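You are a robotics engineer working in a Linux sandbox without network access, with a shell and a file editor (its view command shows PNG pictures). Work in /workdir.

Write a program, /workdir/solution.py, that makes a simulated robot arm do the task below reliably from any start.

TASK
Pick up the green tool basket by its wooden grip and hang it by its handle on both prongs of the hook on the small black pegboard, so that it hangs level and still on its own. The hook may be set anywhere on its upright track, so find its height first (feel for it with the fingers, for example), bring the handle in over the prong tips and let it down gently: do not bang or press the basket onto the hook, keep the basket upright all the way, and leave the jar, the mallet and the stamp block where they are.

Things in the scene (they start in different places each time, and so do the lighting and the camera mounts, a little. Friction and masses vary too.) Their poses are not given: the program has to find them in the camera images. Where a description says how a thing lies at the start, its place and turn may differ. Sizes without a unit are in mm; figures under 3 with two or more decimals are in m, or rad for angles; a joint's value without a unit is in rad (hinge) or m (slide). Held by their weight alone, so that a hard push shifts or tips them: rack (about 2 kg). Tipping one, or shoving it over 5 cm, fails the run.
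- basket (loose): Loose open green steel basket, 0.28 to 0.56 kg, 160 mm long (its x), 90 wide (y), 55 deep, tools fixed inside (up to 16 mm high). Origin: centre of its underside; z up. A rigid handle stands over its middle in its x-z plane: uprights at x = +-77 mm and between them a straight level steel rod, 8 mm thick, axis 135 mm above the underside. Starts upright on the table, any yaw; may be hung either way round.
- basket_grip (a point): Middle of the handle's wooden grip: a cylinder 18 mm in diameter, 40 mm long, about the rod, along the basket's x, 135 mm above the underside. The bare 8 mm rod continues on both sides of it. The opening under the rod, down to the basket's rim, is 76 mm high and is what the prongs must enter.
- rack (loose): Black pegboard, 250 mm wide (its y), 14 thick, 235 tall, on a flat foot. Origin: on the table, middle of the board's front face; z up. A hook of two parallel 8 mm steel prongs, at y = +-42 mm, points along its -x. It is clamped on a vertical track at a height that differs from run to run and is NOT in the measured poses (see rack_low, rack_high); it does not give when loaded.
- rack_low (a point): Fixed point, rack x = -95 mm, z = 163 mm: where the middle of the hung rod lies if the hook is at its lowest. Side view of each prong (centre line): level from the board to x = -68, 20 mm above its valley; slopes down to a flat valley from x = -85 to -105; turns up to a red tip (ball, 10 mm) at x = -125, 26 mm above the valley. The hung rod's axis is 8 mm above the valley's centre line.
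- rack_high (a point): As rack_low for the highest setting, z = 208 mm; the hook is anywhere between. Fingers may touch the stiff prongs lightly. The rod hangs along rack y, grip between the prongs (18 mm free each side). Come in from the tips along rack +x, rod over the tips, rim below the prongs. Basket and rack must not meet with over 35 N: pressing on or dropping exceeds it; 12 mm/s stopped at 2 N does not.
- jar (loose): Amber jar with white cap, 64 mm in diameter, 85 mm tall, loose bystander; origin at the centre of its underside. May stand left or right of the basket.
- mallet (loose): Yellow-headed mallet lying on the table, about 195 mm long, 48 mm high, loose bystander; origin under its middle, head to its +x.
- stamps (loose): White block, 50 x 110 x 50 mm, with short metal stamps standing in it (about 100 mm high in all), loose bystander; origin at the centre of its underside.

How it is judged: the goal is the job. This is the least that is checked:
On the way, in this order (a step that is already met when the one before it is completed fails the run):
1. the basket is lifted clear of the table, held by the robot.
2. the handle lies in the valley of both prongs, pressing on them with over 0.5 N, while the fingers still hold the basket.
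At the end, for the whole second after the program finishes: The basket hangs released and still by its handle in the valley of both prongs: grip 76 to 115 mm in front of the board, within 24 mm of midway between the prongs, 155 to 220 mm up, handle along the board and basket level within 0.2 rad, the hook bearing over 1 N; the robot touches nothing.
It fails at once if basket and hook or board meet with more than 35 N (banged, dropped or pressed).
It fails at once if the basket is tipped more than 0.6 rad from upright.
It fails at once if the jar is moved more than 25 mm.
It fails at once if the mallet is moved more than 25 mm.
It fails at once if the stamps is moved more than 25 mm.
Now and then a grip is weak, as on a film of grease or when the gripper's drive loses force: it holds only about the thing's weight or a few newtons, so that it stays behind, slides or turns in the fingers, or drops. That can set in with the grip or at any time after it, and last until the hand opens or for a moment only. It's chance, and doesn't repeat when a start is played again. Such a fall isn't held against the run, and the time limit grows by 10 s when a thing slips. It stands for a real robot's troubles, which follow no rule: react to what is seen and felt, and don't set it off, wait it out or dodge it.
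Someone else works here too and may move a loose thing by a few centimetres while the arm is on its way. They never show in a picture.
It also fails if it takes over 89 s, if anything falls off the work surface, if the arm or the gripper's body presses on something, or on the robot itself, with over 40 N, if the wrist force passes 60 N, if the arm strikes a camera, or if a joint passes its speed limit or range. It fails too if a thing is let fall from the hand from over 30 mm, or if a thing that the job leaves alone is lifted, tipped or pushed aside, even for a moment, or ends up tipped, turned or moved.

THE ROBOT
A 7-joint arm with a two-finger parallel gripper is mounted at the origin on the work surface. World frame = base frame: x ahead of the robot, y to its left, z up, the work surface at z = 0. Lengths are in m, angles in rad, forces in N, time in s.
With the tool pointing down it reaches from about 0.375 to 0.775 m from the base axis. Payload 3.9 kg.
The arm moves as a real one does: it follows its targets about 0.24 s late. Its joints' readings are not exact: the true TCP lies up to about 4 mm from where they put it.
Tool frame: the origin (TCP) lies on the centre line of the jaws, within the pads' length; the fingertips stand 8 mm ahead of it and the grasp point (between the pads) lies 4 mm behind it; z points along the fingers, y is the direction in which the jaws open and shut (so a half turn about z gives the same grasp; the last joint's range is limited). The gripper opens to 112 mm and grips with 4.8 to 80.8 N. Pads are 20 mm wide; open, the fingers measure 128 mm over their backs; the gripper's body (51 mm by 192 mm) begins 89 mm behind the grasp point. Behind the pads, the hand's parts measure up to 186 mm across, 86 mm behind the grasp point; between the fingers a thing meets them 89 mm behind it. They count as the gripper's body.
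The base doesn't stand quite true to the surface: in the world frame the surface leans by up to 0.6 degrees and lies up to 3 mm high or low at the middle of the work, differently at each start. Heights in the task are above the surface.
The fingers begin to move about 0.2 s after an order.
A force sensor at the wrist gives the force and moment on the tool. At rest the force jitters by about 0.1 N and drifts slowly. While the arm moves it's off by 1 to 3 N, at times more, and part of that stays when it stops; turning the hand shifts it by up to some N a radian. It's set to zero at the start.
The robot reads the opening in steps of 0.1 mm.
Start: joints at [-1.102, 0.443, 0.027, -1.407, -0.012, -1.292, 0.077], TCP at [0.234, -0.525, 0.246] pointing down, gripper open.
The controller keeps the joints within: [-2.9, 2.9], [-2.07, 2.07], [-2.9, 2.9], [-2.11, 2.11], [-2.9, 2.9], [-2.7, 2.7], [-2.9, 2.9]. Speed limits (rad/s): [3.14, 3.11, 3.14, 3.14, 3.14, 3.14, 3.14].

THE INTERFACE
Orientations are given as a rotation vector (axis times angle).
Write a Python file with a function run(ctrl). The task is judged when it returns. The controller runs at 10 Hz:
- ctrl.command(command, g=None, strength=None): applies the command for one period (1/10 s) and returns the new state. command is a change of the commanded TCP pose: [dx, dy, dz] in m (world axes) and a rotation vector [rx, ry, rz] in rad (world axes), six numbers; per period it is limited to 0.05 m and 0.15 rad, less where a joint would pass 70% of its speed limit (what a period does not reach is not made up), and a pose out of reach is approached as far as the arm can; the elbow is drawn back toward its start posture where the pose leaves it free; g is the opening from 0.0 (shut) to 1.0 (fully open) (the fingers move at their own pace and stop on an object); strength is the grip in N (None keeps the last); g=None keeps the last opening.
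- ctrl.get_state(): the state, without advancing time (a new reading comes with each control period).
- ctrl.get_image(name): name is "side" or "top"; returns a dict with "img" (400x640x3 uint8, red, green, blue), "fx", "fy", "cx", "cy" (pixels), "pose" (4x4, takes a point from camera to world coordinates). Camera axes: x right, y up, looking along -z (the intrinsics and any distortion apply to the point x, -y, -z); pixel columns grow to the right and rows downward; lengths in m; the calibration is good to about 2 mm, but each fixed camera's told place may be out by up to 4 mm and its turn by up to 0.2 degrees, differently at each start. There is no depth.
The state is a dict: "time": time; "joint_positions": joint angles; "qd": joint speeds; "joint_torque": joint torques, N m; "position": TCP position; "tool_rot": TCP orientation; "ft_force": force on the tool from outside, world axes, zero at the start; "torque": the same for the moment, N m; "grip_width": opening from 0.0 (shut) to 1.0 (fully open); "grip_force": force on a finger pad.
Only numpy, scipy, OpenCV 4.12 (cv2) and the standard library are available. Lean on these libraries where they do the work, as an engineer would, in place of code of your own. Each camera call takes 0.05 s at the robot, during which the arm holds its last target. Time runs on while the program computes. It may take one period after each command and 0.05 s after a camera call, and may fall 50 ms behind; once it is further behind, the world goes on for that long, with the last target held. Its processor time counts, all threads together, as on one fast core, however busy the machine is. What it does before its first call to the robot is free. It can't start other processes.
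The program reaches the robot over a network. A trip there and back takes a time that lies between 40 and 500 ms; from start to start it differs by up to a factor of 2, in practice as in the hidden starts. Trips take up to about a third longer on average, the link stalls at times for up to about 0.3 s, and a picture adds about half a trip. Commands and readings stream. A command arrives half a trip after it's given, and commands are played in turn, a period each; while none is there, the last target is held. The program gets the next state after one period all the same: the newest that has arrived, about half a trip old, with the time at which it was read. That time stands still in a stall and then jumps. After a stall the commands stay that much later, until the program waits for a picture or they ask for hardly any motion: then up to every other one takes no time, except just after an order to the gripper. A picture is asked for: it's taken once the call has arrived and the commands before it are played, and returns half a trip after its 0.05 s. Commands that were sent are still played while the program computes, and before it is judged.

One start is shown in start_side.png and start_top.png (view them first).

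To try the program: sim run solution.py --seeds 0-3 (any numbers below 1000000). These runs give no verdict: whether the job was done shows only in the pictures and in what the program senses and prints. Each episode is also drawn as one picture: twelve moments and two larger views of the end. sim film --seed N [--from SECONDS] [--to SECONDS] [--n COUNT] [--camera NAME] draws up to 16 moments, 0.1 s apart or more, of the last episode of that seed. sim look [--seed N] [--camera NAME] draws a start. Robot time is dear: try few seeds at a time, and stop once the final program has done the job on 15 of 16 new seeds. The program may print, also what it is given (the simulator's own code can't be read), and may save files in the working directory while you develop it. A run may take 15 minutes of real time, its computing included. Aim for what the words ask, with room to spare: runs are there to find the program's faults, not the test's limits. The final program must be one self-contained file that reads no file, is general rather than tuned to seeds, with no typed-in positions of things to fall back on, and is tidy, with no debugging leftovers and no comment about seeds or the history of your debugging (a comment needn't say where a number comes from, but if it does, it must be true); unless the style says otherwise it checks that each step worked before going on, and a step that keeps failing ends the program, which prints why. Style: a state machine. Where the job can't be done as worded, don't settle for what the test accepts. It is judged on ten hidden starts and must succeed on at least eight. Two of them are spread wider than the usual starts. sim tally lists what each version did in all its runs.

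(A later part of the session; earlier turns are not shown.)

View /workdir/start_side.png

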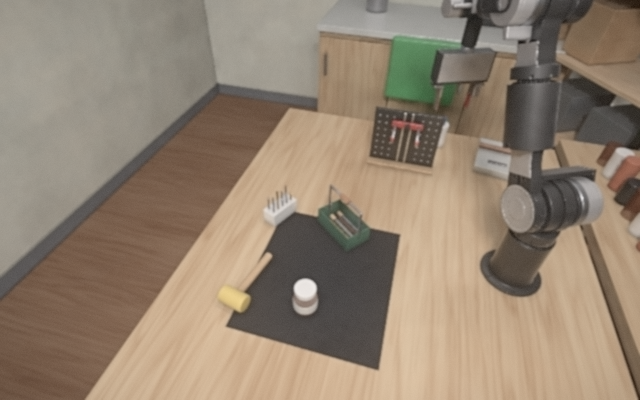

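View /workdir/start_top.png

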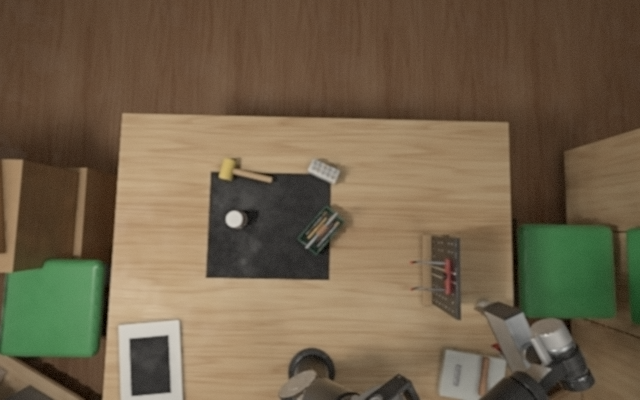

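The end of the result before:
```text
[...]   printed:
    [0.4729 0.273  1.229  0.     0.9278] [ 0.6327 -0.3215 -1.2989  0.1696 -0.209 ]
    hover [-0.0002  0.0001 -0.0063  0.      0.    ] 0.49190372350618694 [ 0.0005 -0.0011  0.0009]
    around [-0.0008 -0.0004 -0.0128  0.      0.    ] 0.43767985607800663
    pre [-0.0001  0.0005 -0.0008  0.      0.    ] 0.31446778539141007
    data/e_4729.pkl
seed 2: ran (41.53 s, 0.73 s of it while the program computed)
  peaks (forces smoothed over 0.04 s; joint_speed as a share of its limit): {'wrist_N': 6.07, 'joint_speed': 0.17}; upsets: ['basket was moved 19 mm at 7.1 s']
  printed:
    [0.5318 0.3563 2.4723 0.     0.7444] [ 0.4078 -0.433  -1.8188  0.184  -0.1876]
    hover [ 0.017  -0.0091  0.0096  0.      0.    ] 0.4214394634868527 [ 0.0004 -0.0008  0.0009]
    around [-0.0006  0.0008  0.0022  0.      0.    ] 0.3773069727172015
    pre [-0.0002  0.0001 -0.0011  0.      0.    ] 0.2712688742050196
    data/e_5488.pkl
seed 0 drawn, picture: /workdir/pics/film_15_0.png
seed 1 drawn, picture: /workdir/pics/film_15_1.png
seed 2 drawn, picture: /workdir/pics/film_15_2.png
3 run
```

View /workdir/pics/film_15_0.png

```bash
cd /workdir; cat > p.py <<'E'
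import pickle,sys,numpy as np,cv2
np.set_printoptions(precision=2,suppress=True,linewidth=200,sign=' ')
L,S,b,r,*_=pickle.load(open(sys.argv[1],'rb'))
c,s=np.cos(r[2]),np.sin(r[2]); R=np.array([[c,s,0],[-s,c,0],[0,0,1]]); o=np.array([r[0],r[1],r[3]])
for i,(t,p,st) in enumerate(L):
    if t in sys.argv[2].split(',') or (len(sys.argv)>3 and i%int(sys.argv[3])==0):
        print('%-7s %.2f'%(t,st['time']),'cmd',R@(p-o)*1e3,'pos',R@(st['position']-o)*1e3,'F',R@st['ft_force'],'M',R@st['torque']*100,'w %.1f g %.1f'%(st['grip_width']*112,st['grip_force']))
E
python3 p.py data/e_6804.pkl close,creep,rest,soft,open 4
```

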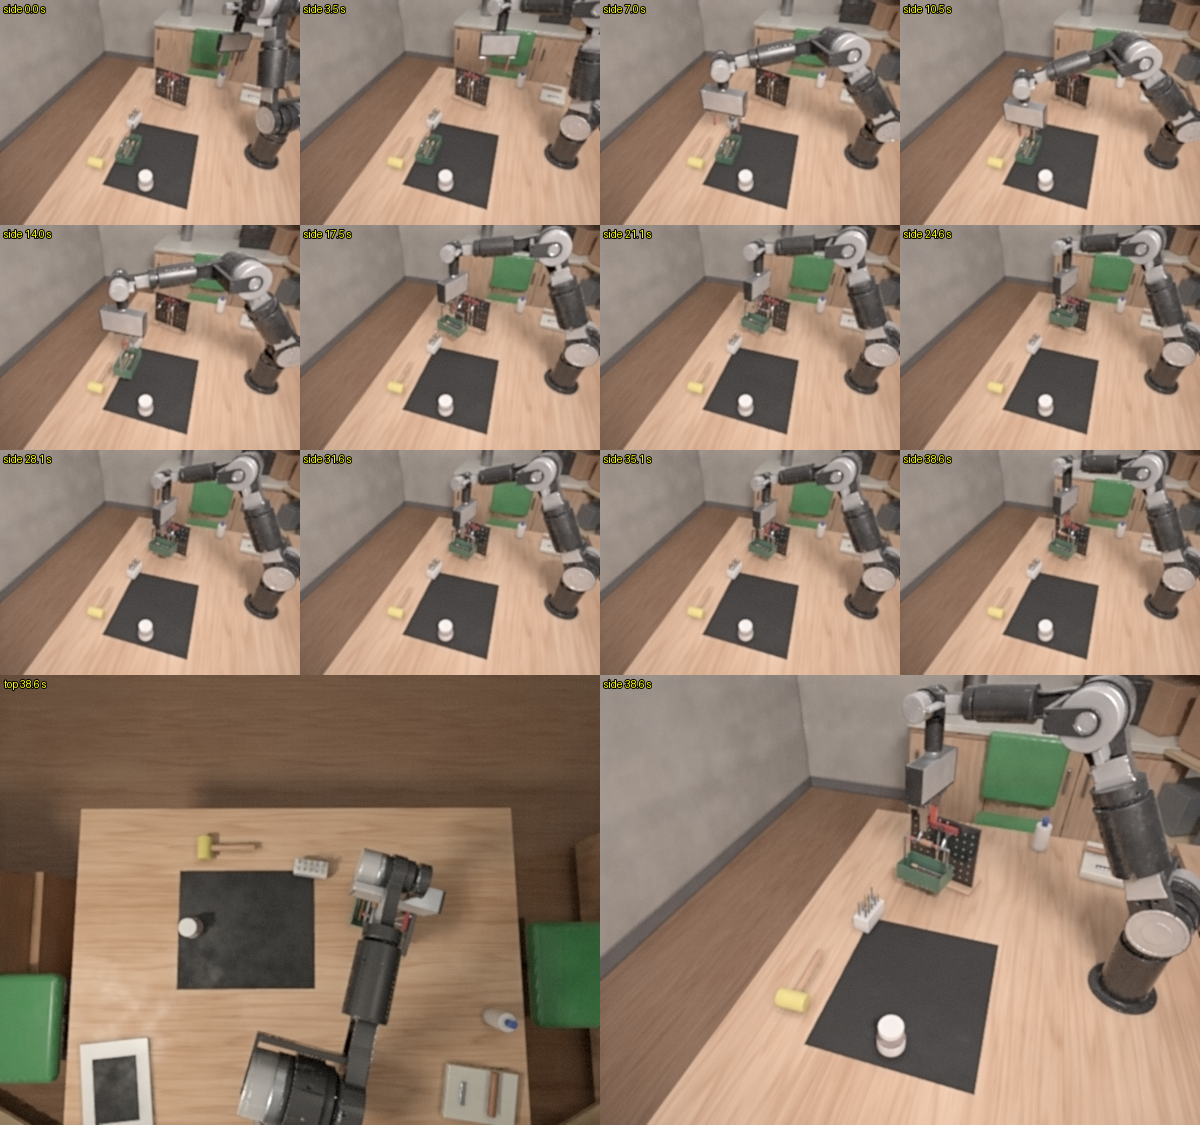

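```text
reach   0.77 cmd [ 291.94 -264.67   58.72] pos [ 291.96 -264.67   52.03] F [ 0.04 -0.03  0.  ] M [ 0.14  0.16  0.64] w 112.0 g 0.0
reach   1.17 cmd [ 291.94 -264.67  122.04] pos [ 291.35 -264.03   75.61] F [-0.03  0.15 -0.57] M [-0.05 -0.18  0.24] w 112.0 g 0.0
reach   1.57 cmd [ 268.89 -257.61  122.3 ] pos [ 289.69 -263.7   118.48] F [ 0.05 -0.24 -0.08] M [-0.26 -0.9   0.5 ] w 112.0 g 0.0
reach   1.97 cmd [ 205.42 -238.2   123.  ] pos [ 257.68 -254.93  123.51] F [ 0.45  0.4  -0.18] M [-0.89 -1.94  0.46] w 112.0 g 0.0
reach   2.37 cmd [ 117.25 -211.23  123.99] pos [ 188.64 -232.76  124.57] F [ 0.26 -0.44 -0.34] M [-0.85 -1.68  0.46] w 112.0 g 0.0
reach   2.77 cmd [  26.19 -183.38  125.  ] pos [  98.81 -204.81  125.6 ] F [-1.03  0.29 -0.74] M [-0.76 -0.14  0.21] w 112.0 g 0.0
reach   3.16 cmd [ -45.25 -161.53  125.8 ] pos [  12.79 -178.83  126.61] F [-0.08 -0.17 -0.42] M [-0.37  2.31  0.42] w 112.0 g 0.0
reach   3.57 cmd [ -79.38 -151.09  126.18] pos [ -53.57 -160.26  126.89] F [ 0.25  0.31 -0.08] M [ 0.81  3.48 -0.83] w 112.0 g 0.0
reach   3.96 cmd [ -92.12 -147.71  123.05] pos [ -80.96 -150.55  127.57] F [-0.57  0.01 -0.1 ] M [-0.08  4.08 -0.01] w 112.0 g 0.0
reach   4.37 cmd [-139.84 -135.28  109.76] pos [-100.52 -145.56  121.72] F [ 0.18 -0.37 -0.25] M [-0.49 -1.39  0.03] w 112.0 g 0.0
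reach   4.76 cmd [-216.45 -115.33   88.4 ] pos [-149.8  -132.23  106.88] F [ 0.64  0.11  0.23] M [ 0.66 -1.75  0.1 ] w 112.0 g 0.0
reach   5.16 cmd [-307.79  -91.55   62.95] pos [-228.75 -111.22   84.59] F [ 0.87 -0.52 -1.12] M [ 0.3  -0.56  0.08] w 112.0 g 0.0
reach   5.57 cmd [-396.98  -68.33   38.09] pos [-321.6   -86.44   58.88] F [ 0.55  0.05  0.46] M [ 1.    1.73  0.15] w 112.0 g 0.0
reach   5.97 cmd [-467.53  -49.96   18.43] pos [-408.9   -62.12   34.8 ] F [-0.39  1.01  0.76] M [ 1.42  2.03 -0.22] w 112.0 g 0.0
reach   6.37 cmd [-506.4   -39.84    7.6 ] pos [-473.99  -45.75   16.3 ] F [ 0.06  0.24 -0.2 ] M [ 0.93  3.72  0.03] w 112.0 g 0.0
reach   6.77 cmd [-511.43  -38.53    6.2 ] pos [-506.92  -39.22    7.78] F [ 0.03  0.36 -0.31] M [ 0.49  1.91 -0.88] w 112.0 g 0.0
reach   7.16 cmd [-511.43  -38.53    6.2 ] pos [-511.06  -38.03    7.21] F [-0.14  0.43  0.44] M [ 1.22 -1.19  0.13] w 112.0 g 0.0
descend 8.01 cmd [-511.43  -38.53  -11.55] pos [-510.84  -38.42    5.78] F [ 0.38 -0.07  0.06] M [-3.95 -2.35  0.24] w 112.0 g 0.0
descend 8.40 cmd [-511.43  -38.53  -47.05] pos [-511.2   -38.12  -18.47] F [ 0.09  0.29  0.48] M [-0.03  0.94 -0.53] w 112.0 g 0.0
descend 8.81 cmd [-511.43  -38.53  -64.8 ] pos [-511.12  -38.36  -51.45] F [-0.12  0.42 -0.43] M [ 0.49  0.62 -0.04] w 112.0 g 0.0
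descend 9.21 cmd [-511.43  -38.53  -64.8 ] pos [-511.14  -38.36  -63.36] F [ 0.19  0.28 -0.05] M [ 0.7   0.45  0.23] w 112.0 g 0.0
close   9.95 cmd [-511.43  -38.53  -64.8 ] pos [-510.91  -38.68  -64.45] F [ 0.14  0.4   0.17] M [ 0.89 -0.62  0.26] w 112.0 g 0.0
close   10.05 cmd [-511.43  -38.53  -64.8 ] pos [-510.96  -38.67  -64.46] F [ 0.18  0.36  0.08] M [ 0.5   0.81 -0.18] w 112.0 g 0.0
close   10.15 cmd [-511.43  -38.53  -64.8 ] pos [-510.9   -38.71  -64.52] F [ 0.06  0.43  0.07] M [ 1.56 -0.25 -0.46] w 111.1 g 0.0
close   10.25 cmd [-511.43  -38.53  -64.8 ] pos [-510.87  -38.74  -64.55] F [ 0.16  0.31  0.19] M [ 1.12 -0.23 -0.67] w 101.5 g 0.0
close   10.34 cmd [-511.43  -38.53  -64.8 ] pos [-510.79  -38.81  -64.63] F [ 0.16  0.45  0.08] M [ 1.   -0.36 -0.59] w 90.3 g 0.0
close   10.45 cmd [-511.43  -38.53  -64.8 ] pos [-510.77  -38.95  -64.76] F [ 0.01  0.38  0.05] M [ 1.22 -0.29 -0.31] w 76.9 g 0.0
close   10.55 cmd [-511.43  -38.53  -64.8 ] pos [-510.67  -39.03  -64.81] F [-0.01  0.42  0.11] M [ 1.49  0.04 -0.19] w 64.4 g 0.0
close   10.65 cmd [-511.43  -38.53  -64.8 ] pos [-510.64  -39.09  -64.92] F [ 0.02  0.47  0.21] M [ 1.15 -0.33  0.32] w 51.8 g 0.0
close   10.75 cmd [-511.43  -38.53  -64.8 ] pos [-510.62  -39.21  -65.01] F [ 0.04  0.31  0.16] M [ 1.69 -0.22  0.25] w 39.4 g 0.0
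close   10.85 cmd [-511.43  -38.53  -64.8 ] pos [-510.81  -38.82  -64.65] F [ 0.02  0.35  0.16] M [ 1.27  0.56  0.01] w 26.9 g 0.0
close   10.95 cmd [-511.43  -38.53  -64.8 ] pos [-511.    -38.47  -64.47] F [-1.22  0.42 -3.63] M [-10.14  12.46  -2.46] w 17.7 g 10.0
close   11.04 cmd [-511.43  -38.53  -64.8 ] pos [-511.05  -38.5   -64.51] F [ 0.19  0.27 -1.11] M [-1.55 -5.39  0.13] w 17.7 g 10.0
close   11.15 cmd [-511.43  -38.53  -64.8 ] pos [-511.07  -38.52  -64.51] F [ 0.09  0.47 -3.77] M [ 4.87 -2.22  0.22] w 17.7 g 10.0
close   11.25 cmd [-511.43  -38.53  -64.8 ] pos [-511.15  -38.61  -64.47] F [ 0.05  0.23 -4.58] M [-1.2   0.36  0.09] w 17.7 g 10.0
close   11.34 cmd [-511.43  -38.53  -64.8 ] pos [-511.25  -38.51  -64.5 ] F [ 0.34 -0.71 -2.15] M [-17.53  -6.29  -0.66] w 17.7 g 10.0
close   11.45 cmd [-511.43  -38.53  -64.8 ] pos [-511.25  -38.35  -64.5 ] F [ 0.03 -0.29 -2.8 ] M [-10.99  -0.36  -0.41] w 17.7 g 10.0
close   11.55 cmd [-511.43  -38.53  -64.8 ] pos [-511.28  -38.35  -64.52] F [-0.26  0.07 -3.51] M [-5.12  3.67  0.03] w 17.7 g 10.0
close   11.65 cmd [-511.43  -38.53  -64.8 ] pos [-511.23  -38.35  -64.47] F [-0.23  0.14 -3.98] M [-2.39  3.77 -0.12] w 17.7 g 10.0
close   11.74 cmd [-511.43  -38.53  -64.8 ] pos [-511.18  -38.35  -64.5 ] F [ 0.08  0.37 -4.66] M [ 0.58 -1.35 -2.28] w 17.2 g 45.3
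close   11.85 cmd [-511.43  -38.53  -64.8 ] pos [-511.12  -38.27  -64.41] F [ 0.06  0.26 -4.56] M [-1.44  1.35 -0.4 ] w 17.1 g 45.0
close   11.94 cmd [-511.43  -38.53  -64.8 ] pos [-511.12  -38.24  -64.34] F [-0.14  0.41 -4.65] M [-0.79  1.42 -0.13] w 17.1 g 45.0
close   12.05 cmd [-511.43  -38.53  -64.8 ] pos [-511.18  -38.22  -64.26] F [-0.03  0.32 -4.78] M [-0.4   2.83  0.41] w 17.1 g 45.0
close   12.14 cmd [-511.43  -38.53  -64.8 ] pos [-511.23  -38.2   -64.22] F [-0.06  0.42 -4.76] M [-0.17  2.76 -0.15] w 17.1 g 45.0
close   12.24 cmd [-511.43  -38.53  -64.8 ] pos [-511.22  -38.18  -64.17] F [-0.1   0.38 -4.75] M [-0.72  3.09 -0.07] w 17.1 g 45.0
lift    12.78 cmd [-511.43  -38.53  -60.2 ] pos [-511.27  -38.12  -64.  ] F [-0.13  0.3  -4.66] M [-0.21  2.7  -0.22] w 17.1 g 45.0
lift    13.18 cmd [-511.43  -38.53  -27.46] pos [-510.12  -38.97  -58.65] F [-0.14  0.27 -5.31] M [-0.67  4.09 -0.09] w 17.1 g 45.0
lift    13.58 cmd [-511.43  -38.53   18.85] pos [-511.52  -38.56  -16.32] F [-0.14  0.39 -4.73] M [-0.63  5.87  0.34] w 17.1 g 45.0
lift    13.98 cmd [-511.43  -38.53   51.59] pos [-513.54  -39.59   27.9 ] F [-0.01  0.09 -3.75] M [ 1.05  2.73  0.57] w 17.1 g 45.0
lift    14.38 cmd [-511.43  -38.53   56.2 ] pos [-511.35  -38.38   53.29] F [ 0.23  0.48 -4.31] M [-0.3   2.37  0.34] w 17.1 g 45.0
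lift    14.78 cmd [-511.43  -38.53   56.2 ] pos [-511.03  -38.39   56.52] F [-0.06  0.3  -4.68] M [ 0.12  3.52 -0.13] w 17.1 g 45.0
carry   15.52 cmd [-492.17  -36.15   56.2 ] pos [-509.32  -37.24   58.55] F [-0.39  0.59 -4.1 ] M [ 6.47  9.44 -0.39] w 17.1 g 45.0
carry   15.92 cmd [-439.15  -29.59   56.2 ] pos [-481.75  -34.65   57.81] F [-0.92  0.64 -5.06] M [-1.24  9.02 -0.55] w 17.1 g 45.0
carry   16.32 cmd [-365.49  -20.48   56.2 ] pos [-424.33  -27.27   57.98] F [-0.48  0.26 -4.59] M [-2.78  5.89 -0.3 ] w 17.1 g 45.0
carry   16.72 cmd [-289.41  -11.06   56.2 ] pos [-351.82  -18.15   58.23] F [-0.86 -0.62 -4.77] M [-2.98  3.65  0.61] w 17.1 g 45.0
carry   17.12 cmd [-229.74   -3.68   56.2 ] pos [-280.43   -9.42   58.28] F [-0.21 -0.59 -3.79] M [-3.54 -0.04  0.87] w 17.1 g 45.0
carry   17.52 cmd [-201.23   -0.15   56.2 ] pos [-224.81   -2.92   58.2 ] F [-0.18 -0.74 -5.4 ] M [-4.42 -4.43  1.1 ] w 17.1 g 45.0
carry   17.92 cmd [-200.    -0.    56.2] pos [-203.18   -0.17   58.24] F [-0.47 -0.6  -4.62] M [-1.72  7.54  1.1 ] w 17.1 g 45.0
carry   18.82 cmd [-200.     -0.     55.43] pos [-199.69    0.24   56.83] F [ 0.29 -0.84 -4.67] M [-5.12  0.24 -0.01] w 17.1 g 45.0
carry   19.22 cmd [-200.    0.   51.] pos [-199.79    1.34   55.32] F [ 0.13 -0.94 -4.38] M [-6.42  1.06  1.03] w 17.1 g 45.0
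carry   19.62 cmd [-200.    0.   51.] pos [-199.71    0.68   52.15] F [ 0.02 -0.64 -4.52] M [-4.81  0.73  0.78] w 17.1 g 45.0
insert  20.35 cmd [-194.8   -0.    51. ] pos [-198.91   -0.44   51.07] F [ 0.28 -0.78 -4.55] M [-4.93  1.83  0.37] w 17.1 g 45.0
insert  20.75 cmd [-180.23   -0.     51.  ] pos [-194.53   -0.76   50.86] F [-0.17 -0.97 -4.6 ] M [-4.48  6.14  0.85] w 17.1 g 45.0
insert  21.15 cmd [-159.18    0.     51.  ] pos [-176.16    0.17   51.4 ] F [ 0.04 -0.6  -4.45] M [-4.97  0.69  0.7 ] w 17.1 g 45.0
insert  21.55 cmd [-135.82   -0.     51.  ] pos [-154.03    0.15   51.52] F [ 0.02 -1.2  -4.51] M [-4.24  1.15  0.38] w 17.1 g 45.0
insert  21.95 cmd [-114.77    0.     51.  ] pos [-131.03    0.38   51.95] F [ 0.02 -0.79 -4.59] M [-5.08 -0.34  1.03] w 17.1 g 45.0
insert  22.35 cmd [-100.2    0.    51. ] pos [-111.28    0.72   51.58] F [ 0.01 -0.96 -4.66] M [-5.61 -0.5   0.35] w 17.1 g 45.0
insert  22.74 cmd [-95.  -0.  51.] pos [-98.75   1.09  51.6 ] F [ 0.31 -0.38 -4.35] M [ 0.69 -0.47  0.84] w 17.1 g 45.0
insert  23.15 cmd [-95.  -0.  51.] pos [-94.98   0.3   51.66] F [ 0.29 -0.71 -4.53] M [-4.67 -0.55  0.12] w 17.1 g 45.0
lower   23.88 cmd [-95.    -0.    48.68] pos [-94.15   0.12  51.56] F [ 0.28 -0.76 -4.35] M [-4.25  0.49  0.75] w 17.1 g 45.0
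lower   24.06 cmd [-95.    -0.    39.74] pos [-93.8   -0.02  51.2 ] F [ 0.24 -0.76 -4.83] M [-4.    0.01  0.75] w 17.1 g 45.0
lower   24.68 cmd [-95.    -0.    28.59] pos [-93.71   0.24  42.77] F [ 0.14 -1.02 -4.27] M [-5.29  1.21  0.62] w 17.1 g 45.0
lower   25.07 cmd [-95.    -0.    21.05] pos [-94.72   0.19  31.98] F [ 0.21 -0.69 -4.68] M [-5.48  0.59  1.07] w 17.1 g 45.0
creep   25.38 cmd [-95.   -0.   19.5] pos [-94.72   0.17  25.01] F [ 0.35 -0.75 -4.48] M [-4.88  0.59  0.29] w 17.1 g 45.0
creep   25.48 cmd [-95.  -0.  19.] pos [-94.7    0.16  23.33] F [ 0.21 -0.72 -4.65] M [-4.96  0.43 -0.18] w 17.1 g 45.0
creep   25.57 cmd [-95.   -0.   18.5] pos [-94.72   0.17  22.06] F [ 0.37 -0.64 -4.56] M [-4.   -0.18  0.42] w 17.1 g 45.0
creep   25.68 cmd [-95.  -0.  18.] pos [-94.67   0.19  21.1 ] F [ 0.29 -0.83 -4.47] M [-4.86  1.15  0.01] w 17.1 g 45.0
creep   25.77 cmd [-95.   -0.   17.5] pos [-94.69   0.2   20.34] F [ 0.19 -0.87 -4.25] M [-5.15  1.24  0.89] w 17.1 g 45.0
creep   25.87 cmd [-95.  -0.  17.] pos [-94.68   0.21  19.84] F [ 0.29 -0.83 -4.4 ] M [-4.51  0.22  0.7 ] w 17.1 g 45.0
creep   25.98 cmd [-95.   -0.   16.5] pos [-94.64   0.22  19.18] F [ 0.36 -0.91 -4.29] M [-4.47  0.7  -0.5 ] w 17.1 g 45.0
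creep   26.07 cmd [-95.  -0.  16.] pos [-94.65   0.19  18.71] F [ 0.35 -0.77 -4.15] M [-4.06  1.54  0.49] w 17.1 g 45.0
creep   26.18 cmd [-95.   -0.   15.5] pos [-94.66   0.21  18.2 ] F [ 0.31 -0.75 -4.51] M [-3.97  0.15  0.42] w 17.1 g 45.0
creep   26.27 cmd [-95.  -0.  15.] pos [-94.63   0.18  17.65] F [ 0.42 -0.89 -4.57] M [-4.37  0.44  0.39] w 17.1 g 45.0
creep   26.38 cmd [-95.   -0.   14.5] pos [-94.67   0.18  17.15] F [ 0.5  -0.68 -4.52] M [-5.24  0.32  1.  ] w 17.1 g 45.0
creep   26.48 cmd [-95.  -0.  14.] pos [-94.71   0.18  16.62] F [ 0.53 -0.84 -4.52] M [-5.33 -0.92  0.85] w 17.1 g 45.0
creep   26.57 cmd [-95.   -0.   13.5] pos [-94.71   0.18  16.13] F [ 0.43 -0.79 -4.49] M [-4.61  0.14  1.59] w 17.1 g 45.0
creep   26.68 cmd [-95.  -0.  13.] pos [-94.65   0.19  15.63] F [ 0.32 -0.91 -4.61] M [-5.77 -0.4   0.97] w 17.1 g 45.0
creep   26.77 cmd [-95.   -0.   12.5] pos [-94.66   0.18  15.17] F [ 0.45 -0.82 -4.64] M [-4.53  0.56  0.62] w 17.1 g 45.0
creep   26.88 cmd [-95.  -0.  12.] pos [-94.69   0.19  14.62] F [ 0.48 -0.86 -4.54] M [-4.66 -0.37  0.87] w 17.1 g 45.0
creep   26.92 cmd [-95.   -0.   11.5] pos [-94.69   0.19  14.45] F [ 0.38 -0.81 -4.63] M [-5.56  0.3   0.41] w 17.1 g 45.0
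creep   26.92 cmd [-95.  -0.  11.] pos [-94.69   0.19  14.45] F [ 0.38 -0.81 -4.63] M [-5.56  0.3   0.41] w 17.1 g 45.0
creep   27.17 cmd [-95.   -0.   10.5] pos [-94.67   0.15  13.16] F [ 0.3  -0.76 -4.55] M [-3.85  1.36  0.11] w 17.1 g 45.0
creep   27.27 cmd [-95.  -0.  10.] pos [-94.7    0.17  12.65] F [ 0.19 -0.61 -4.64] M [-4.74 -0.47  1.08] w 17.1 g 45.0
creep   27.38 cmd [-95.   -0.    9.5] pos [-94.69   0.18  12.25] F [ 0.23 -0.67 -4.63] M [-4.57  0.45  0.96] w 17.1 g 45.0
creep   27.47 cmd [-95.  -0.   9.] pos [-94.72   0.2   11.8 ] F [ 0.17 -0.78 -4.37] M [-4.72  0.56  0.15] w 17.1 g 45.0
creep   27.57 cmd [-95.   -0.    8.5] pos [-94.68   0.15  11.28] F [ 0.13 -0.84 -4.41] M [-4.81  0.98  0.57] w 17.1 g 45.0
creep   27.68 cmd [-95.  -0.   8.] pos [-94.66   0.17  10.8 ] F [ 0.18 -0.9  -4.61] M [-5.17  0.83  0.94] w 17.1 g 45.0
creep   27.77 cmd [-95.   -0.    7.5] pos [-94.64   0.2   10.3 ] F [ 0.33 -0.88 -4.55] M [-5.21  0.1   0.54] w 17.1 g 45.0
creep   27.88 cmd [-95.  -0.   7.] pos [-94.68   0.15   9.76] F [ 0.37 -0.91 -4.48] M [-5.19  0.15  0.55] w 17.1 g 45.0
creep   27.98 cmd [-95.   -0.    6.5] pos [-94.69   0.16   9.25] F [ 0.37 -1.01 -4.57] M [-4.88 -0.28  1.16] w 17.1 g 45.0
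creep   28.07 cmd [-95.  -0.   6.] pos [-94.66   0.16   8.79] F [ 0.3  -0.84 -4.31] M [-5.11  0.04  1.04] w 17.1 g 45.0
creep   28.18 cmd [-95.   -0.    5.5] pos [-94.71   0.18   8.32] F [ 0.25 -0.84 -4.57] M [-5.84 -0.36  0.77] w 17.1 g 45.0
creep   28.27 cmd [-95.  -0.   5.] pos [-94.67   0.2    7.85] F [ 0.35 -0.95 -4.6 ] M [-4.95  0.13  0.97] w 17.1 g 45.0
creep   28.38 cmd [-95.   -0.    4.5] pos [-94.68   0.21   7.33] F [ 0.23 -0.63 -4.4 ] M [-4.47  0.74  0.42] w 17.1 g 45.0
creep   28.42 cmd [-95.  -0.   4.] pos [-94.68   0.2    7.12] F [ 0.27 -0.91 -4.34] M [-4.85  0.99  0.91] w 17.1 g 45.0
creep   28.42 cmd [-95.   -0.    3.5] pos [-94.68   0.2    7.12] F [ 0.27 -0.91 -4.34] M [-4.85  0.99  0.91] w 17.1 g 45.0
creep   28.42 cmd [-95.  -0.   3.] pos [-94.68   0.2    7.12] F [ 0.27 -0.91 -4.34] M [-4.85  0.99  0.91] w 17.1 g 45.0
creep   28.77 cmd [-95.   -0.    2.5] pos [-94.67   0.18   5.32] F [ 0.06 -0.83 -4.52] M [-4.44  1.51  0.31] w 17.1 g 45.0
creep   28.87 cmd [-95.  -0.   2.] pos [-94.69   0.17   4.93] F [ 0.1  -0.9  -4.48] M [-5.1   1.34  1.47] w 17.1 g 45.0
creep   28.98 cmd [-95.   -0.    1.5] pos [-94.69   0.2    4.49] F [ 0.09 -0.74 -4.47] M [-4.58  0.62  0.25] w 17.1 g 45.0
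creep   29.07 cmd [-95.  -0.   1.] pos [-94.67   0.19   4.02] F [ 0.3  -0.62 -4.49] M [-4.79  0.26  0.92] w 17.1 g 45.0
creep   29.17 cmd [-95.   -0.    0.5] pos [-94.7    0.19   3.53] F [ 0.47 -0.63 -4.52] M [-4.71  0.67  0.75] w 17.1 g 45.0
creep   29.27 cmd [-95.  -0.  -0.] pos [-94.67   0.19   3.03] F [ 0.35 -0.74 -4.57] M [-4.79  0.58  0.83] w 17.1 g 45.0
creep   29.38 cmd [-95.   -0.   -0.5] pos [-94.73   0.21   2.51] F [ 0.36 -0.84 -4.52] M [-4.81  0.6   0.55] w 17.1 g 45.0
creep   29.48 cmd [-95.  -0.  -1.] pos [-94.71   0.17   2.02] F [ 0.23 -0.66 -4.64] M [-4.65 -0.41 -0.61] w 17.1 g 45.0
creep   29.57 cmd [-95.   -0.   -1.5] pos [-94.64   0.19   1.54] F [ 0.3  -0.97 -4.62] M [-4.9   0.59  0.59] w 17.1 g 45.0
creep   29.68 cmd [-95.  -0.  -2.] pos [-94.7    0.17   0.99] F [ 0.29 -0.81 -4.69] M [-5.01  0.38  0.89] w 17.1 g 45.0
creep   29.77 cmd [-95.   -0.   -2.5] pos [-94.64   0.16   0.49] F [ 0.09 -0.92 -4.55] M [-5.03  1.16  0.34] w 17.1 g 45.0
creep   29.88 cmd [-95.  -0.  -3.] pos [-94.71   0.2    0.03] F [ 0.03 -0.85 -4.59] M [-4.81  1.23  0.64] w 17.1 g 45.0
creep   29.98 cmd [-95.   -0.   -3.5] pos [-94.67   0.19  -0.49] F [ 0.02 -0.82 -4.56] M [-5.33  0.89  0.55] w 17.1 g 45.0
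creep   30.07 cmd [-95.  -0.  -4.] pos [-94.72   0.15  -1.01] F [ 0.3  -0.66 -4.44] M [-5.09  0.07  0.57] w 17.1 g 45.0
creep   30.15 cmd [-95.   -0.   -4.5] pos [-94.67   0.2   -1.36] F [ 0.32 -0.81 -4.35] M [-4.63  1.41  0.05] w 17.1 g 45.0
creep   30.15 cmd [-95.  -0.  -5.] pos [-94.67   0.2   -1.36] F [ 0.32 -0.81 -4.35] M [-4.63  1.41  0.05] w 17.1 g 45.0
creep   30.37 cmd [-95.   -0.   -5.5] pos [-94.67   0.19  -2.39] F [ 0.19 -0.82 -3.82] M [-5.02  2.24  0.77] w 17.1 g 45.0
creep   30.47 cmd [-95.  -0.  -6.] pos [-94.63   0.28  -2.72] F [ 0.04 -0.98 -2.19] M [-7.38  4.82  0.44] w 17.1 g 45.0
rest    30.57 cmd [-95.  -0.  -6.] pos [-94.66   0.3   -2.89] F [-0.04 -1.63  0.51] M [-19.61   9.43   0.45] w 17.1 g 45.0
rest    30.68 cmd [-95.  -0.  -6.] pos [-94.66   0.34  -3.07] F [-0.46 -2.27  4.06] M [-33.97  16.57   0.4 ] w 17.1 g 45.0
rest    30.77 cmd [-95.  -0.  -6.] pos [-94.64   0.52  -3.25] F [-1.13 -2.65  7.17] M [-40.49  28.6    0.71] w 17.1 g 45.0
rest    30.88 cmd [-95.  -0.  -6.] pos [-94.75   0.61  -3.35] F [-1.39 -2.98  8.77] M [-49.17  36.48   0.23] w 17.1 g 45.0
rest    30.97 cmd [-95.  -0.  -6.] pos [-94.85   0.68  -3.42] F [-1.5  -3.08  9.05] M [-50.7   38.56   1.09] w 17.1 g 45.0
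rest    31.07 cmd [-95.  -0.  -6.] pos [-94.84   0.72  -3.45] F [-1.33 -3.01  9.29] M [-48.22  37.49   0.89] w 17.1 g 45.0
rest    31.18 cmd [-95.  -0.  -6.] pos [-94.86   0.75  -3.47] F [-1.58 -2.96  9.29] M [-48.98  38.04   1.12] w 17.1 g 45.0
rest    31.27 cmd [-95.  -0.  -6.] pos [-94.8    0.78  -3.41] F [-1.55 -2.93  9.23] M [-49.66  39.14   1.04] w 17.1 g 45.0
rest    31.38 cmd [-95.  -0.  -6.] pos [-94.77   0.79  -3.44] F [-1.47 -2.92  9.22] M [-49.43  38.48   0.47] w 17.1 g 45.0
rest    31.48 cmd [-95.  -0.  -6.] pos [-94.79   0.77  -3.46] F [-1.49 -2.9   9.19] M [-48.11  37.65   0.75] w 17.1 g 45.0
rest    31.57 cmd [-95.  -0.  -6.] pos [-94.74   0.76  -3.43] F [-1.35 -2.97  9.13] M [-47.69  37.99   1.53] w 17.1 g 45.0
rest    31.68 cmd [-95.  -0.  -6.] pos [-94.74   0.73  -3.48] F [-1.42 -2.93  9.05] M [-47.28  36.69   1.2 ] w 17.1 g 45.0
soft    32.30 cmd [-95.  -0.  -6.] pos [-94.79   0.88  -3.67] F [ 0.79 -1.55  4.73] M [-29.05  -7.96   2.08] w 17.8 g 5.0
soft    32.40 cmd [-95.  -0.  -6.] pos [-94.86   0.91  -3.85] F [-1.38 -1.94  8.2 ] M [-25.69  31.81   0.47] w 17.8 g 5.0
soft    32.49 cmd [-95.  -0.  -6.] pos [-94.86   0.9   -3.87] F [-1.29 -1.73  7.82] M [-22.41  29.47   0.63] w 17.8 g 5.0
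soft    32.60 cmd [-95.  -0.  -6.] pos [-94.85   0.88  -3.88] F [-0.74 -1.76  8.01] M [-22.28  22.42   0.86] w 17.8 g 5.0
soft    32.70 cmd [-95.  -0.  -6.] pos [-94.8    0.92  -3.82] F [-0.98 -1.63  7.69] M [-22.83  28.25   1.08] w 17.8 g 5.0
soft    32.80 cmd [-95.  -0.  -6.] pos [-94.8    0.87  -3.85] F [-0.84 -1.64  7.58] M [-20.94  23.81   1.15] w 17.8 g 5.0
soft    32.90 cmd [-95.  -0.  -6.] pos [-94.86   0.9   -3.85] F [-0.81 -1.71  7.59] M [-20.99  23.1    1.08] w 17.8 g 5.0
soft    32.99 cmd [-95.  -0.  -6.] pos [-94.87   0.91  -3.85] F [-0.71 -1.6   7.37] M [-20.69  22.6    1.01] w 17.8 g 5.0
soft    33.10 cmd [-95.  -0.  -6.] pos [-94.83   0.88  -3.85] F [-0.72 -1.65  7.38] M [-20.15  21.87   1.34] w 17.8 g 5.0
soft    33.20 cmd [-95.  -0.  -6.] pos [-94.84   0.9   -3.87] F [-0.6  -1.61  7.2 ] M [-20.29  21.92   0.63] w 17.8 g 5.0
soft    33.30 cmd [-95.  -0.  -6.] pos [-94.76   0.87  -3.83] F [-0.61 -1.59  7.02] M [-20.23  20.21   1.2 ] w 17.8 g 5.0
soft    33.40 cmd [-95.  -0.  -6.] pos [-94.84   0.89  -3.88] F [-0.64 -1.55  6.92] M [-18.88  19.06   1.28] w 17.8 g 5.0
open    33.50 cmd [-95.  -0.  -6.] pos [-94.83   0.88  -3.86] F [-0.56 -1.49  6.89] M [-18.36  18.58   1.35] w 17.8 g 5.0
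open    33.60 cmd [-95.  -0.  -6.] pos [-94.86   0.87  -3.93] F [-0.47 -1.43  6.7 ] M [-18.67  17.41   1.26] w 17.8 g 5.0
open    33.70 cmd [-95.  -0.  -6.] pos [-94.8    0.88  -3.93] F [ 0.29 -0.81  0.66] M [-3.31 -0.59  0.5 ] w 18.2 g 0.0
open    33.80 cmd [-95.  -0.  -6.] pos [-94.84   0.62  -5.07] F [ 0.36 -0.53  0.08] M [-2.92 -1.2   0.34] w 27.3 g 0.0
open    33.90 cmd [-95.  -0.  -6.] pos [-94.8    0.44  -5.62] F [ 0.42 -0.65  0.24] M [-2.63 -0.49  0.58] w 39.5 g 0.0
open    33.99 cmd [-95.  -0.  -6.] pos [-94.83   0.43  -5.65] F [ 0.49 -0.69  0.18] M [-2.98 -1.31  0.07] w 48.4 g 0.0
open    34.09 cmd [-95.  -0.  -6.] pos [-94.84   0.41  -5.66] F [ 0.37 -0.71  0.25] M [-2.64 -1.07  0.13] w 50.1 g 0.0
open    34.20 cmd [-95.  -0.  -6.] pos [-94.35   0.34  -5.59] F [ 0.46 -0.72  0.12] M [-3.16 -1.96  1.02] w 50.3 g 0.0
open    34.30 cmd [-95.  -0.  -6.] pos [-94.28   0.3   -5.61] F [ 0.37 -0.71  0.14] M [-3.14 -0.08  0.69] w 50.3 g 0.0
open    34.40 cmd [-95.  -0.  -6.] pos [-94.33   0.33  -5.63] F [ 0.38 -0.6   0.09] M [-3.16 -0.76  0.53] w 50.3 g 0.0
open    34.49 cmd [-95.  -0.  -6.] pos [-94.26   0.33  -5.62] F [ 0.29 -0.62  0.16] M [-2.96 -0.52  0.31] w 50.5 g 0.0
open    34.60 cmd [-95.  -0.  -6.] pos [-94.23   0.31  -5.56] F [ 0.4  -0.68  0.16] M [-2.65 -0.77  0.34] w 50.5 g 0.0
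up      34.79 cmd [-95.    -0.    -1.42] pos [-94.49   0.36  -5.59] F [ 0.11 -0.6   0.09] M [-3.03  0.71  0.23] w 50.5 g 0.0
up      35.20 cmd [-95.    -0.    29.18] pos [-94.24  -1.42  -0.54] F [ 0.17 -0.86 -0.46] M [-2.2  -0.81  0.2 ] w 50.5 g 0.0
up      35.59 cmd [-95.    -0.    63.94] pos [-97.72   0.35  36.44] F [ 0.15 -0.38  0.1 ] M [-2.65  2.32  1.25] w 50.5 g 0.0
```

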